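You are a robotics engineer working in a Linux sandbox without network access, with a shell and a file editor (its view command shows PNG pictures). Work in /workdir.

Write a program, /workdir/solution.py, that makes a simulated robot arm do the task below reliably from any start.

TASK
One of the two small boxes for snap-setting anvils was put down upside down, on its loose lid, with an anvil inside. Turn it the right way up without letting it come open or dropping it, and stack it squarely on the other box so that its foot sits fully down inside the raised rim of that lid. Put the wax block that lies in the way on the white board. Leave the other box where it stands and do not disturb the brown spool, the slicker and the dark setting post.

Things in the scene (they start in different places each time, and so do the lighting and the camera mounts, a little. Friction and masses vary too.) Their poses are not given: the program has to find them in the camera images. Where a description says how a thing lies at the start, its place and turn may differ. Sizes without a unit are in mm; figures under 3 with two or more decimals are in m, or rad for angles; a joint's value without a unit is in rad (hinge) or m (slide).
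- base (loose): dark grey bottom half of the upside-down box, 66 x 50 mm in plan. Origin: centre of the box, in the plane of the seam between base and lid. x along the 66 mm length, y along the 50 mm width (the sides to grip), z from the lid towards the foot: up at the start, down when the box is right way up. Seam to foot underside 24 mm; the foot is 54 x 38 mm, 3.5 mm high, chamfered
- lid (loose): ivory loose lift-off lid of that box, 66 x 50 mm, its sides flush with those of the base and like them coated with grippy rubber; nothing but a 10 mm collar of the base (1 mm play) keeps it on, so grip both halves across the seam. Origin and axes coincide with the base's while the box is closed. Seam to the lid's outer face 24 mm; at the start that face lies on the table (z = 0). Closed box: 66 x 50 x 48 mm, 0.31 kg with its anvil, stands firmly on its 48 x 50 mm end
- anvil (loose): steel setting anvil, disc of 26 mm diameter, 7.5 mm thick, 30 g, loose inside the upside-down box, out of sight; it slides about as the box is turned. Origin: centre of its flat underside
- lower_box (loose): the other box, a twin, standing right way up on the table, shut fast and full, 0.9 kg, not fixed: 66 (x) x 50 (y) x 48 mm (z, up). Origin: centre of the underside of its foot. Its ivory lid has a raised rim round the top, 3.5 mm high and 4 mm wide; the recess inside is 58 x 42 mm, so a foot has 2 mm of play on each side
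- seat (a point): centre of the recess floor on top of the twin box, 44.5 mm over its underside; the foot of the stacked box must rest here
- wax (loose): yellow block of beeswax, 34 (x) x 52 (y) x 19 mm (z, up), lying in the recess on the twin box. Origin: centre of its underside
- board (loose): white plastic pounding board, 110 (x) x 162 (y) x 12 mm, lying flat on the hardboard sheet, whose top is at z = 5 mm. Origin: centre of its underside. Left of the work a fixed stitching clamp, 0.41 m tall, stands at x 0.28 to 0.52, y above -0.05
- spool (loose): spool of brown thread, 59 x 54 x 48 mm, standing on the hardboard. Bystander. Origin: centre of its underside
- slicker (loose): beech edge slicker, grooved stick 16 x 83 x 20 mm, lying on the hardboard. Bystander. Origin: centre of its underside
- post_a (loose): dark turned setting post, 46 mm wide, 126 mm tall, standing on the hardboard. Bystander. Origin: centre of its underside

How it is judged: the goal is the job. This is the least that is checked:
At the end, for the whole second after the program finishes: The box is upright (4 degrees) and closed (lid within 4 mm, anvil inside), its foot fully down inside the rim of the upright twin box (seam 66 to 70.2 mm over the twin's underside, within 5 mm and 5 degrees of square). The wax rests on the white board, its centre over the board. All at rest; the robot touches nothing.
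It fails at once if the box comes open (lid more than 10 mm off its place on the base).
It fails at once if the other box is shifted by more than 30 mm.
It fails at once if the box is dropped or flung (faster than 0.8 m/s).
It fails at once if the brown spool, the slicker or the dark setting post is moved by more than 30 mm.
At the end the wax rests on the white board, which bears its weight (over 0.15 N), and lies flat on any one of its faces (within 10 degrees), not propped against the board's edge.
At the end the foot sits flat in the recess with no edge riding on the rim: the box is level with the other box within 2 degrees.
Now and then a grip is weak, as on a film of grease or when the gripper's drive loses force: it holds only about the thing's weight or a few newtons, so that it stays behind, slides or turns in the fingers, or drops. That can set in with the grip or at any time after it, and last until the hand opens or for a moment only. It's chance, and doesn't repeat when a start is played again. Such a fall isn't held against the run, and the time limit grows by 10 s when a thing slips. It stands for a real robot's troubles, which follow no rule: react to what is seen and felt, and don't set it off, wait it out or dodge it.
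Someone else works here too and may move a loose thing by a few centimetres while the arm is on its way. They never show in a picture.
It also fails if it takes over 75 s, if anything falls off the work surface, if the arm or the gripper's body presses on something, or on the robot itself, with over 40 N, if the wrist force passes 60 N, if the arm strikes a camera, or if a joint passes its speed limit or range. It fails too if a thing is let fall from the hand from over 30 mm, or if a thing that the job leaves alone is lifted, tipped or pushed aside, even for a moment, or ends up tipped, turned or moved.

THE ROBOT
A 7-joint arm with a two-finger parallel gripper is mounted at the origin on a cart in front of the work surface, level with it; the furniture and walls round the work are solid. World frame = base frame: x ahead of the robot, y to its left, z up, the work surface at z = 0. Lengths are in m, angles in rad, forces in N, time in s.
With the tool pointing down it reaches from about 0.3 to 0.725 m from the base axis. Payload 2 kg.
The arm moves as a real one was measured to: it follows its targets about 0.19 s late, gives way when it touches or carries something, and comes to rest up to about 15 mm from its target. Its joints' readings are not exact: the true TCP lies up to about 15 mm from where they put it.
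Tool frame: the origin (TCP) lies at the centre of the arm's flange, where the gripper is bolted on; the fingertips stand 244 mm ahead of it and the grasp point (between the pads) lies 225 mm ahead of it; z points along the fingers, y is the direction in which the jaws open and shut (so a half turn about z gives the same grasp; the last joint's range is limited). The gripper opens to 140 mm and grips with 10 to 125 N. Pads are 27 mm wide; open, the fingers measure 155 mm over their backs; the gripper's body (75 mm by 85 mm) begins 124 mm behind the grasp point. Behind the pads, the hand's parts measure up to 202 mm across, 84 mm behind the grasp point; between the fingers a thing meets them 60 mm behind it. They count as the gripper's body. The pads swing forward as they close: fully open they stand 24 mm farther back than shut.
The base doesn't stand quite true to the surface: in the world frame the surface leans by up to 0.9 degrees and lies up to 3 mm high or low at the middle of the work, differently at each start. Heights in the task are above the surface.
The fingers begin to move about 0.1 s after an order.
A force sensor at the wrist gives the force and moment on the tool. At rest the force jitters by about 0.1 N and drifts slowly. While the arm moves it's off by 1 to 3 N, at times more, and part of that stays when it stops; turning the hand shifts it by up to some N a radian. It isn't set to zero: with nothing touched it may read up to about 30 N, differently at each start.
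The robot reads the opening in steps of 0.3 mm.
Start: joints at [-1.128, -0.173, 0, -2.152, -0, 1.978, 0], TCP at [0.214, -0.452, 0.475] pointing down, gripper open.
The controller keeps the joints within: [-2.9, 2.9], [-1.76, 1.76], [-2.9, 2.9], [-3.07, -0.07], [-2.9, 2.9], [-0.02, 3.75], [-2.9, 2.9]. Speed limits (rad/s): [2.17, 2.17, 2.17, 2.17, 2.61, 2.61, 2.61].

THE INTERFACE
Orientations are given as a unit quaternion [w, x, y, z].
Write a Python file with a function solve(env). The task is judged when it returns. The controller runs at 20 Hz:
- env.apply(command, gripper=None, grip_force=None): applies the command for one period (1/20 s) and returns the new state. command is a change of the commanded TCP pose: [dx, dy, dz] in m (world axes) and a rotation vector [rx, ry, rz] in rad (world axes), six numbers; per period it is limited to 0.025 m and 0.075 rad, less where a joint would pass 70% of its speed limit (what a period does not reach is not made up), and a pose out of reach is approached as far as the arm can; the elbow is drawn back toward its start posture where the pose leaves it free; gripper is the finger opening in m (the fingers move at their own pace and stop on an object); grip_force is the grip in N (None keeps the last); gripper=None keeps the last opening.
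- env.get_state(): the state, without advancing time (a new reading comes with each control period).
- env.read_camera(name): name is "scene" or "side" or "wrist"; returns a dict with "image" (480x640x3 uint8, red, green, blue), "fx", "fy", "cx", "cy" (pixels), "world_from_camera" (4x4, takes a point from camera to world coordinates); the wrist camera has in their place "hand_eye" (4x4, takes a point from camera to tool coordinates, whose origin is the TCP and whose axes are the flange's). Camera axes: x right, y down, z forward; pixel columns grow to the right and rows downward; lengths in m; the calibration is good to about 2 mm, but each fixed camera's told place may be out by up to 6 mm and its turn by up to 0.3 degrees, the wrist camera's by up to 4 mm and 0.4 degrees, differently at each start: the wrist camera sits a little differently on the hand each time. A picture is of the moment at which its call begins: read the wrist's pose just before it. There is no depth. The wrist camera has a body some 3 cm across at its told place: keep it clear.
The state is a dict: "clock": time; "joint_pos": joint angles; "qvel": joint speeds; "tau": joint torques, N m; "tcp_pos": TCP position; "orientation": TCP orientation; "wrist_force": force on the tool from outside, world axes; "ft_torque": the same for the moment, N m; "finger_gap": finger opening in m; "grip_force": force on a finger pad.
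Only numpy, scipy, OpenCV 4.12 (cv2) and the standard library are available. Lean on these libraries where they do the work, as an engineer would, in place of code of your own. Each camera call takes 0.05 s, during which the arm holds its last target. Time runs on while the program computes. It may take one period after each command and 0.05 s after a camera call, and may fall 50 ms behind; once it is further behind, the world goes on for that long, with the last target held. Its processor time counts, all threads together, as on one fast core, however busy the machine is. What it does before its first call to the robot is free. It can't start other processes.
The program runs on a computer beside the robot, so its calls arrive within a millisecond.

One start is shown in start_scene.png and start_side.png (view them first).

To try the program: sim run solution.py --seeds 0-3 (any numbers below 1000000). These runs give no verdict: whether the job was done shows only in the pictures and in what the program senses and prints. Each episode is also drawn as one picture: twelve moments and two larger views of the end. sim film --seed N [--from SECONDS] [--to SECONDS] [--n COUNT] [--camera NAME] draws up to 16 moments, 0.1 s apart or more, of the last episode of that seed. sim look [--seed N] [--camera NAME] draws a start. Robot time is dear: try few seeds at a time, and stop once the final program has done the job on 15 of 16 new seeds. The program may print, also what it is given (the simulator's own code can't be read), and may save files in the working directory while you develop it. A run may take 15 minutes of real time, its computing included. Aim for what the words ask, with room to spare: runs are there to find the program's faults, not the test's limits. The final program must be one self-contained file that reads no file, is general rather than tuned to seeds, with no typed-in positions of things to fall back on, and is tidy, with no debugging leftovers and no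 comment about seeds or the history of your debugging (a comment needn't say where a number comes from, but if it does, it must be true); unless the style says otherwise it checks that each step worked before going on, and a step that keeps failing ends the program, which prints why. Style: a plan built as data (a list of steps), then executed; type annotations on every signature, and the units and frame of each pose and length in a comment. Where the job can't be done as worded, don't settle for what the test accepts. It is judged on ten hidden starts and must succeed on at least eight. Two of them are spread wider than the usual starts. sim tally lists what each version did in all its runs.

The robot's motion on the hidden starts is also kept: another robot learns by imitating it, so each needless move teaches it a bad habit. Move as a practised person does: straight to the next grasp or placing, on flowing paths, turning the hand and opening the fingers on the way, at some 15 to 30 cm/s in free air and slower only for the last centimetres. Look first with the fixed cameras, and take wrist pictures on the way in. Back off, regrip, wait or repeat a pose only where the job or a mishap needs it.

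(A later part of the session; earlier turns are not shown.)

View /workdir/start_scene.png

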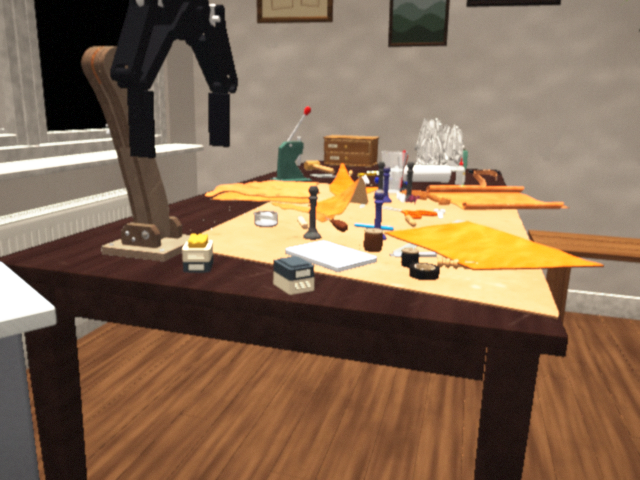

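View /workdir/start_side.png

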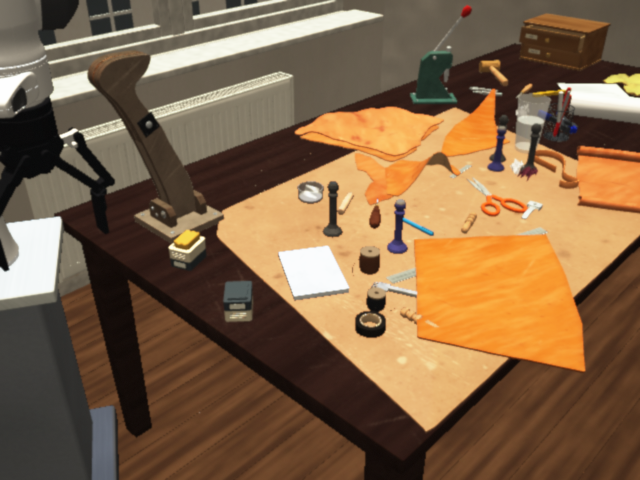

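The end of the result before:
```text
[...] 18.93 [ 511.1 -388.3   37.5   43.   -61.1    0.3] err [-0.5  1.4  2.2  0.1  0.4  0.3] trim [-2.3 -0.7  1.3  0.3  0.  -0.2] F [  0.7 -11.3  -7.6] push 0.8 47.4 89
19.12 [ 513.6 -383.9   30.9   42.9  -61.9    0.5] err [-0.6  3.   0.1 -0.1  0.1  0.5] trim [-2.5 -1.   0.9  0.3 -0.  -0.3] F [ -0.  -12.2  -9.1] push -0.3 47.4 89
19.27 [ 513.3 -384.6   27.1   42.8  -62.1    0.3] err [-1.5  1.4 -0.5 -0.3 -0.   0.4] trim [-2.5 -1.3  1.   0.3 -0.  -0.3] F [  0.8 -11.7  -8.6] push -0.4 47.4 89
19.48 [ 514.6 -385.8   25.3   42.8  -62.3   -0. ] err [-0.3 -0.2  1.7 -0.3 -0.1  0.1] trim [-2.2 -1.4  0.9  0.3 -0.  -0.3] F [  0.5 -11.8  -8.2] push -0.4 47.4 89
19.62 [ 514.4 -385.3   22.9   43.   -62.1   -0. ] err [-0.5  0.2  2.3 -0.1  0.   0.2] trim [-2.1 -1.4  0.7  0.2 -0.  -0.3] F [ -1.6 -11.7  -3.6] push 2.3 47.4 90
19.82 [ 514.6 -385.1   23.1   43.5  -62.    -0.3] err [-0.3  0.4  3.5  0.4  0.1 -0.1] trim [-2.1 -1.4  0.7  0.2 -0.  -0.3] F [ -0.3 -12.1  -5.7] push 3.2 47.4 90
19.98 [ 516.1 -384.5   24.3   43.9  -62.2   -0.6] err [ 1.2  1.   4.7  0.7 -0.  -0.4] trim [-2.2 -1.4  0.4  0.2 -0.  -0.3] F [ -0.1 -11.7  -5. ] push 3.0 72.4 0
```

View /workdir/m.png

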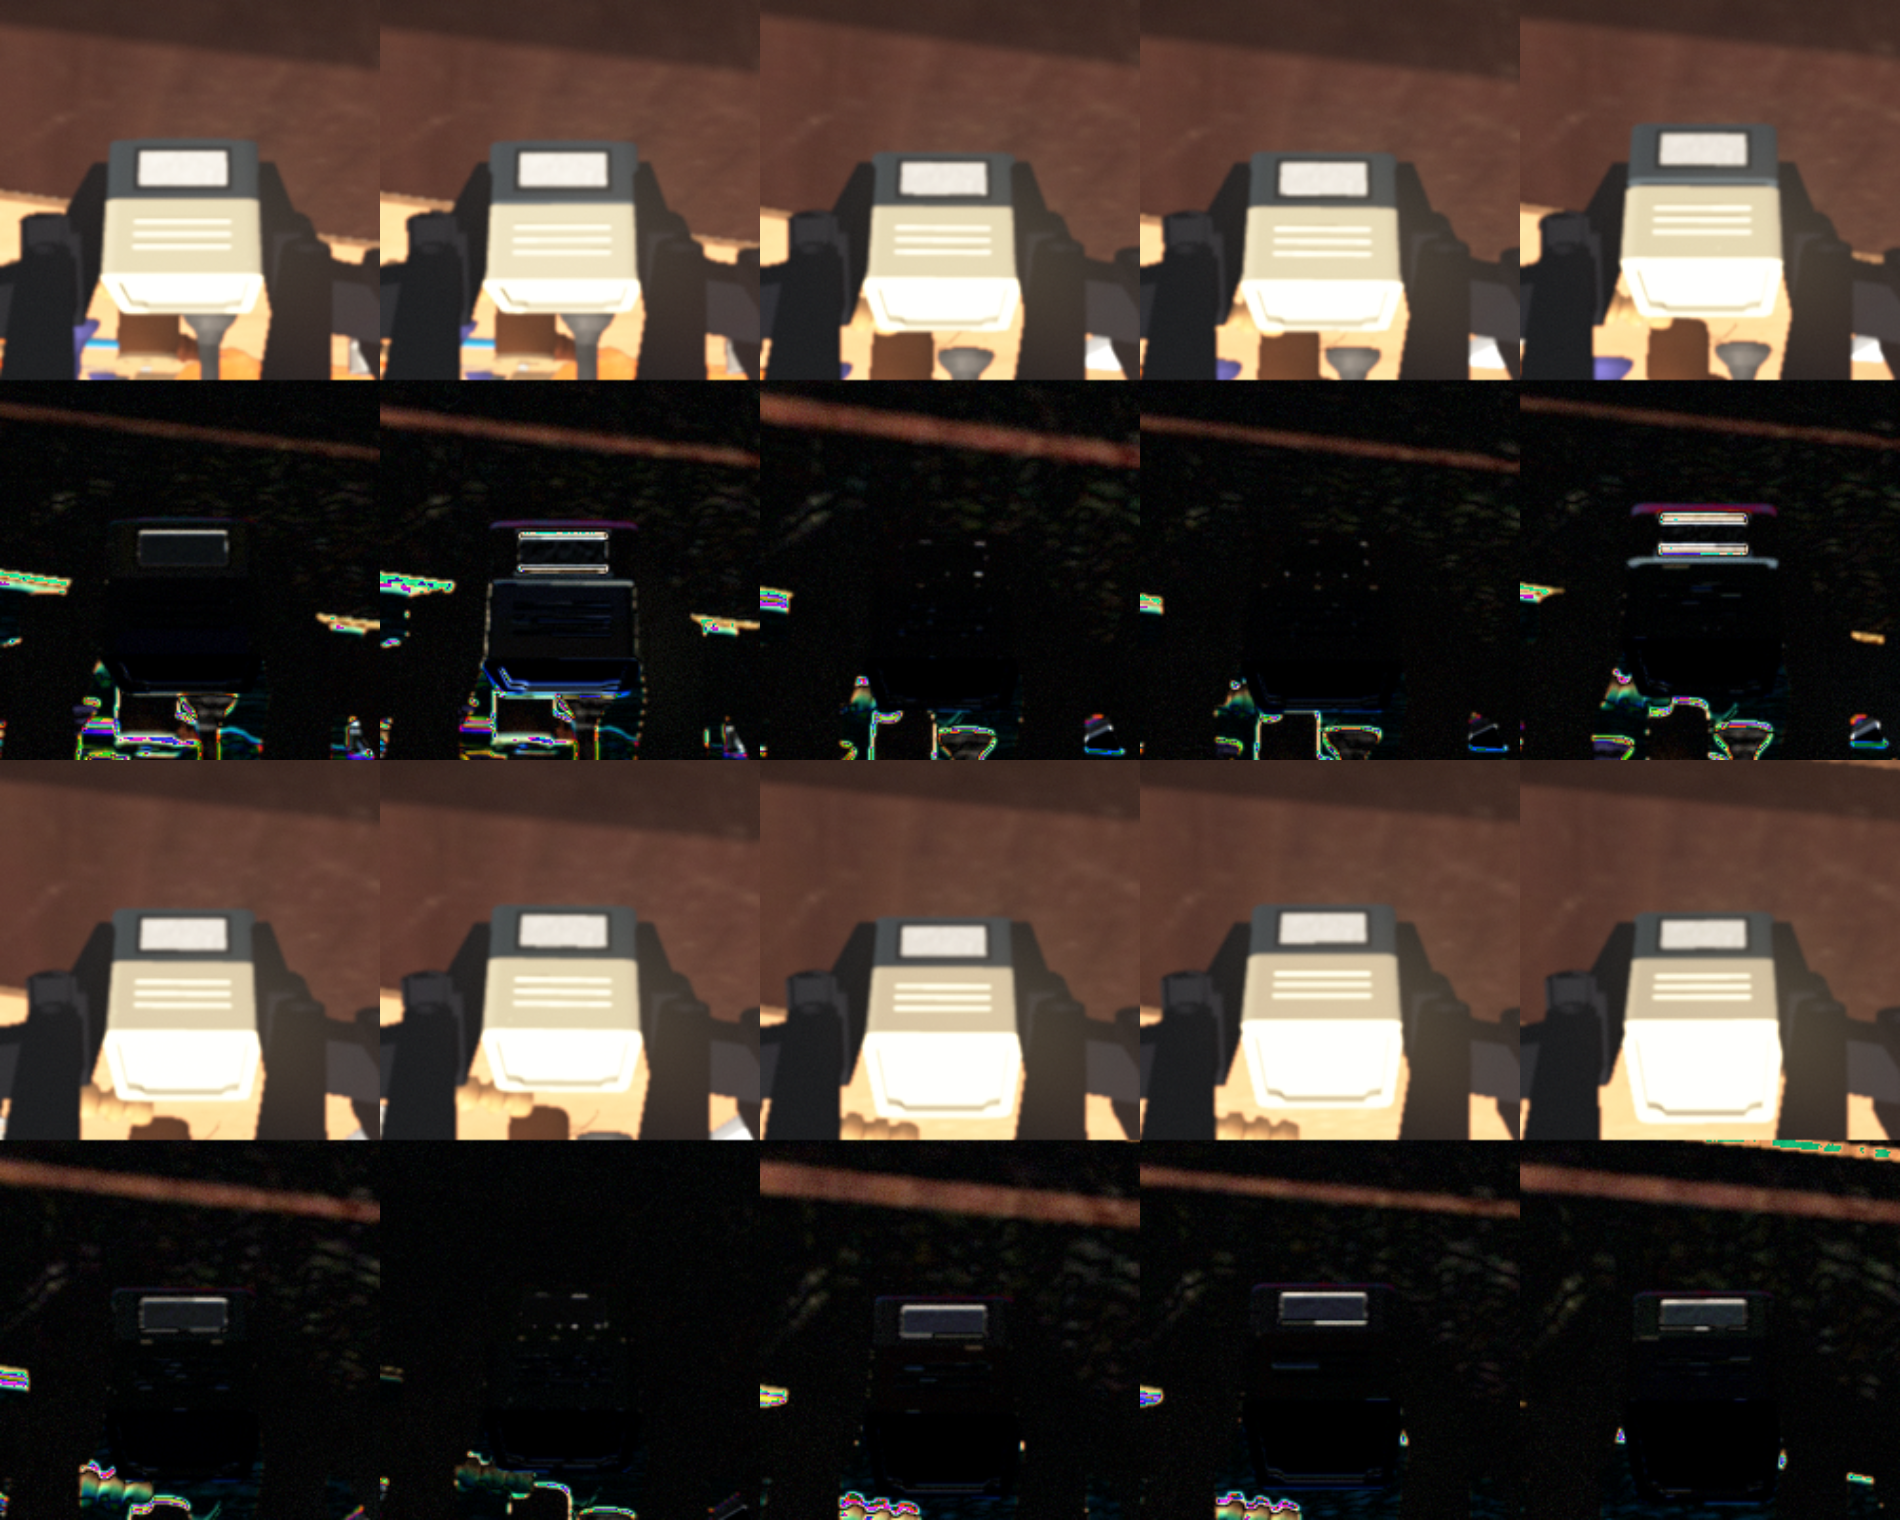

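```bash
cd /workdir; python3 an.py 2 u 0 21 | grep box | cut -c1-210;  python3 an.py 2 p 1.5 8 1
```

View /workdir/m.png

```text
0.48   box m0 [ 526.2 -448.2   25.8   73.3    0.2    0.1] sd [6.7 0.8 8.9] [ 8.3 25.8 -0.7  0.2 -0.  -0.1] 0.30 0.71 0.27 | [-0.5  0.   0.7 -0.  -0.  -0. ] 0.96 0.44 0.97
0.82   box m0 [ 526.7 -448.3   24.9   73.3    0.3    0.3] sd [2.1 0.4 2.7] [-0.  -0.1 -0.1 -0.   0.1 -0. ] 0.89 1.00 0.97
1.18   box m0 [ 527.  -448.4   24.8   73.3    0.3    0.3] sd [1.9 0.4 2.3] [ 0.4 -0.  -0.4  0.   0.   0.1] 0.94 0.66 0.89
1.52   box m1 [ 527.  -448.4   24.8   73.3    0.3    0.3] sd [2.9 2.3 3.2] [0. 0. 0. 0. 0. 0.] 0.00 0.00 0.00
1.88   box m2 [ 527.  -448.4   24.8   73.3    0.3    0.3] sd [4.1 3.7 4.3] [0. 0. 0. 0. 0. 0.] 0.00 0.00 0.00
2.23   box m3 [ 527.  -448.4   24.8   73.3    0.3    0.3] sd [5.1 4.8 5.3] [0. 0. 0. 0. 0. 0.] 0.00 0.00 0.20
2.58   box m0 [ 533.8 -450.2   25.1   73.1    0.1   -0.1] sd [2.  5.4 5.3] [-3.6  0.2 -0.5  0.1 -0.  -9.2] 0.26 0.49 0.45 | [ 2.7  8.  -0.9  0.1 -0.1 -0.1] 0.94 0.48 0.67
2.93   box m0 [ 534.6 -447.5   25.4   73.4   -0.3   -0. ] sd [3.  1.2 5.3] [ 0.   0.1  1.3  0.1 -0.   0.9] 0.65 0.47 0.97 | [ 2.2  4.3 -0.3 -0.4  0.1  6.7] 0.00 0.00 0.93
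3.28   box m0 [ 534.9 -449.6   13.5   73.2   -0.6    0. ] sd [0.5 0.7 1.9] [-0.2 -0.5 -1.5  0.1 -0.1 -0.1] 0.88 0.84 0.99
3.62   box m0 [ 533.5 -450.9   10.9   73.3   -0.2   -0. ] sd [0.5 0.7 1.4] [-0.5 -0.9 -2.1 -0.4  0.1  0.1] 0.75 1.00 0.98
3.98   box m0 [ 535.8 -452.    10.7   73.3    0.2   -0.1] sd [0.4 0.6 1. ] [-4.1  0.6 -1.1 -0.5  0.3  0.5] 0.66 1.00 0.99 | [ 0.4 -0.9 -1.2 -0.7  0.2 -0.1] 0.76 1.00 0.97
4.33   box m0 [ 535.8 -451.3   12.    73.2    0.3   -0.1] sd [0.3 0.5 0.7] [-0.   0.5  0.9 -0.2 -0.  -0. ] 0.61 1.00 0.99 | [-0.   0.5  0.9 -0.2 -0.  -0. ] 0.61 1.00 0.99
4.67   box m0 [ 535.5 -451.2   12.5   73.2    0.5   -0.1] sd [0.3 0.4 0.6] [-0.2  0.2  0.6 -0.3  0.1  0. ] 0.60 1.00 0.98 | [-0.2  0.2  0.6 -0.3  0.1  0. ] 0.60 1.00 0.98
5.03   box m0 [ 535.4 -451.3   12.4   73.3    0.6   -0.1] sd [0.3 0.4 0.5] [-0.1 -0.1 -0.2 -0.2  0.1  0.1] 0.61 1.00 0.99 | [-0.1 -0.1 -0.2 -0.2  0.1  0.1] 0.61 1.00 0.99
5.38   box m0 [ 535.3 -451.4   12.4   73.3    0.7   -0.1] sd [0.3 0.3 0.5] [-0.1 -0.2 -0.1 -0.3  0.1  0. ] 0.61 1.00 0.99 | [-0.1 -0.2 -0.1 -0.3  0.1  0. ] 0.61 1.00 0.99
5.73   box m0 [ 535.3 -451.    12.6   73.3    0.7   -0.1] sd [0.3 0.3 0.5] [-0.   0.7  0.8  0.1 -0.  -0. ] 0.60 1.00 0.99 | [-0.   0.7  0.8  0.1 -0.  -0. ] 0.60 1.00 0.99
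6.08   box m0 [ 535.2 -451.1   12.5   73.2    0.7   -0.1] sd [0.3 0.3 0.5] [-0.1 -0.2 -0.3 -0.2  0.  -0.1] 0.62 1.00 0.98 | [-0.1 -0.2 -0.3 -0.2  0.  -0.1] 0.62 1.00 0.98
6.42   box m0 [ 535.2 -451.    12.6   73.2    0.7   -0.1] sd [0.3 0.3 0.5] [-0.   0.4  0.5  0.1  0.   0.1] 0.61 1.00 0.98 | [-0.   0.4  0.5  0.1  0.   0.1] 0.61 1.00 0.98
7.08   box m0 [ -12.4   -0.5  233.     0.2   42.3 -179.9] sd [0.2 0.3 0.6] [ -1.5 -13.7 -16.7   1.9  -0.4   0. ] 0.64 0.87 0.97 | [0. 0. 0. 0. 0. 0.] 0.87 0.94 0.89
8.12   box m0 [ -12.3   -0.5  233.1    0.2   42.3 -179.9] sd [0.2 0.3 0.5] [-0.  -0.  -0.1 -0.  -0.  -0. ] 0.89 0.94 0.89
8.47   box m0 [ -12.3   -0.5  233.     0.2   42.2 -179.9] sd [0.2 0.3 0.4] [ 0.   0.   0.  -0.1  0.   0. ] 0.87 0.94 0.89
8.82   box m0 [ -12.3   -0.5  233.1    0.2   42.2 -179.9] sd [0.2 0.3 0.4] [-0.  -0.  -0.1 -0.  -0.  -0. ] 0.87 0.94 0.89
9.17   box m0 [ -12.3   -0.5  233.1    0.3   42.2 -179.9] sd [0.2 0.2 0.4] [-0. -0.  0.  0. -0. -0.] 0.85 0.94 0.89
9.52   box m0 [ -12.4   -0.5  233.     0.3   42.2 -179.9] sd [0.2 0.2 0.4] [-0.  -0.1  0.1  0.1 -0.  -0. ] 0.87 0.94 0.88
9.88   box m0 [ -12.4   -0.5  232.9    0.3   42.3 -179.9] sd [0.2 0.2 0.4] [-0.1 -0.1  0.5  0.  -0.  -0. ] 0.86 0.94 0.88
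10.22   box m0 [ -12.5   -0.5  232.9    0.3   42.2 -179.9] sd [0.3 0.3 0.3] [-0.  -0.1  0.  -0.   0.  -0. ] 0.81 0.94 0.88
10.57   box m0 [ -12.5   -0.5  233.     0.3   42.2 -179.9] sd [0.3 0.3 0.3] [ 0.2  0.3 -0.5 -0.4  0.3 -0. ] 0.86 0.94 0.88
10.92   box m0 [ -12.6   -0.5  233.1    0.3   42.1 -179.9] sd [0.3 0.3 0.3] [ 0.2  0.3 -0.3 -0.3  0.2  0. ] 0.86 0.94 0.88
11.32   box m0 [ 512.1 -381.8   31.8   37.8  -88.7   14.7] sd [0.6 0.6 0.4] [ 0.1  0.1 -0.  -0.   0.  -0.1] 0.89 1.00 0.88
11.67   box m0 [ 512.6 -381.2   31.4   38.1  -88.9   14.5] sd [0.5 0.5 0.3] [ 0.4  0.5 -0.3  0.1 -0.1  0.1] 0.86 1.00 0.96
12.02   box m0 [ 513.6 -381.6   32.4   41.1  -88.9   12. ] sd [0.5 0.5 0.5] [-0.  -0.1  0.1  0.  -0.1  0.1] 0.86 1.00 0.96
12.38   box m0 [ 515.9 -382.4   34.8   52.1  -89.     0.7] sd [0.5 0.5 0.7] [ 0.1 -0.1  0.1 -0.1 -0.2 -0.2] 0.93 0.88 1.00
12.72   box m0 [ 518.3 -382.    36.8   68.1  -89.   -15.1] sd [0.4 0.4 0.8] [ 0.  -0.   0.2 -0.  -0.2  0.1] 0.90 0.88 1.00
13.07   box m0 [ 520.7 -381.3   34.3   62.9  -89.4   -9.7] sd [0.4 0.4 1.3] [ 0.3  0.4 -0.8  0.7 -0.3  0.2] 0.80 1.00 0.79
13.42   box m0 [ 520.8 -381.7   34.6   71.2  -89.7  -17.8] sd [0.4 0.4 1.1] [ 0.   0.   0.1  0.1 -0.1  0.2] 0.65 1.00 0.91 | [ 0.   0.   0.1  0.1 -0.1  0.2] 0.65 1.00 0.91
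13.77   box m0 [ 520.8 -381.6   34.6   68.   -89.8  -14.6] sd [0.3 0.3 0.9] [-0.   0.1 -0.1  0.1  0.   0. ] 0.66 1.00 0.87 | [-0.   0.1 -0.1  0.1  0.   0. ] 0.66 1.00 0.87
14.12   box m0 [ 520.8 -381.7   34.5   95.2  -89.8  -41.7] sd [0.3 0.3 0.7] [ 0.1 -0.1 -0.2 -0.  -0.2  0.2] 0.71 1.00 0.94
14.47   box m0 [ 520.9 -381.7   34.4  104.6  -89.8  -51.1] sd [0.3 0.3 0.7] [ 0.1 -0.1 -0.2 -0.  -0.1  0.1] 0.72 1.00 0.87
14.82   box m0 [ 520.9 -381.7   34.4  109.8  -89.7  -56.3] sd [0.3 0.2 0.6] [ 0.1 -0.  -0.1 -0.  -0.1 -0. ] 0.71 1.00 1.00
15.27   box m0 [   9.4    0.2  246.4 -179.8   59.7    0.2] sd [0.4 0.4 1.3] [ 0.   0.  -0.1  0.  -0.  -0. ] 0.65 0.78 0.96 | [ 0.  0. -0.  0. -0.  0.] 0.66 0.79 0.96
15.77   box m0 [   9.3    0.2  246.3 -179.8   59.7    0.2] sd [0.3 0.3 1. ] [ 0.   0.   0.1 -0.   0.   0. ] 0.65 0.78 0.96 | [  9.4  12.8  10.4  21.  -15.4  -0.1] 0.42 0.64 0.40
16.12   box m0 [   9.3    0.2  246.3 -179.8   59.7    0.2] sd [0.3 0.3 0.9] [-0.  0.  0. -0.  0.  0.] 0.66 0.78 0.95 | [  9.4  12.8  10.4  21.  -15.3  -0.1] 0.42 0.64 0.40
16.47   box m0 [   9.4    0.2  246.3 -179.8   59.7    0.2] sd [0.2 0.2 0.8] [-0.  -0.  -0.1  0.  -0.   0. ] 0.65 0.78 0.95 | [  9.1  12.4  10.1  20.7 -15.2  -0. ] 0.41 0.64 0.40
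16.82   box m0 [   9.3    0.2  246.2 -179.8   59.7    0.2] sd [0.2 0.2 0.7] [-0.  -0.   0.4 -0.1  0.1  0. ] 0.71 0.78 0.97
17.18   box m0 [   9.2    0.1  245.9 -179.8   59.9    0.2] sd [0.3 0.3 0.6] [-0.4 -0.4  1.6 -0.2  0.2  0. ] 0.74 0.78 0.97
17.52   box m0 [   8.9   -0.   245.4 -179.9   60.1    0.1] sd [0.4 0.4 0.5] [-1.8 -1.3  2.4 -0.5  0.5 -0.1] 0.71 0.78 0.99
17.88   box m0 [   8.6   -0.   245.  -179.9   60.5    0.1] sd [0.4 0.5 0.4] [-2.1 -2.1  1.5 -0.7  0.7  0. ] 0.70 0.78 1.00 | [  0.7   0.2  16.5  18.5 -17.8  -0.6] 0.45 0.65 0.63
18.22   box m0 [   8.4   -0.   244.5 -179.8   60.5    0.2] sd [0.5 0.5 0.3] [-2.2 -2.1  0.8 -0.3  0.1 -0. ] 0.74 0.77 1.00
18.57   box m0 [  2.8   0.8 231.8 179.7  62.1  -0.3] sd [1.2 1.2 0.3] [0. 0. 0. 0. 0. 0.] 0.73 0.78 1.00
18.93   box m0 [  2.6   1.2 231.3 179.5  62.2  -0.5] sd [0.8 0.9 0.2] [-0.1 -0.7  0.1 -0.1 -0.   0. ] 0.66 0.88 1.00 | [-5.6 -5.3  4.5  3.6 -4.  -0.1] 0.51 0.85 1.00
19.27   box m0 [  2.7   1.4 231.5 179.5  62.1  -0.5] sd [0.7 0.7 0.2] [ 0.3 -0.   0.   0.  -0.1  0. ] 0.67 0.88 1.00 | [-3.6 -4.2  2.5  1.9 -1.9  0.1] 0.52 0.87 0.88
19.62   box m0 [  2.7   1.5 231.5 179.5  62.1  -0.5] sd [0.6 0.6 0.2] [ 0.1 -0.1  0.  -0.  -0.  -0. ] 0.67 0.88 1.00 | [-4.2 -4.8  3.2  2.4 -2.6  0.1] 0.57 0.87 0.82
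19.97   box m0 [ 528.5 -372.8   20.  -139.1   -1.4  179.9] sd [1.  1.1 0.3] [ 1.1 -0.1 -0.1 -0.  -0.  -1.9] 0.81 1.00 1.00
20.32   box m0 [ 528.8 -372.3   20.5 -137.7   -1.1  179.9] sd [0.7 0.7 0.3] [ 0.3  0.3  0.1  0.2 -0.2  0.2] 0.79 1.00 1.00
20.68   box m0 [ 528.6 -373.6   21.3 -137.8   -0.9  179.9] sd [0.6 0.5 0.4] [-0.2 -0.3  0.2  0.1 -0.2 -0. ] 0.98 1.00 1.00
```

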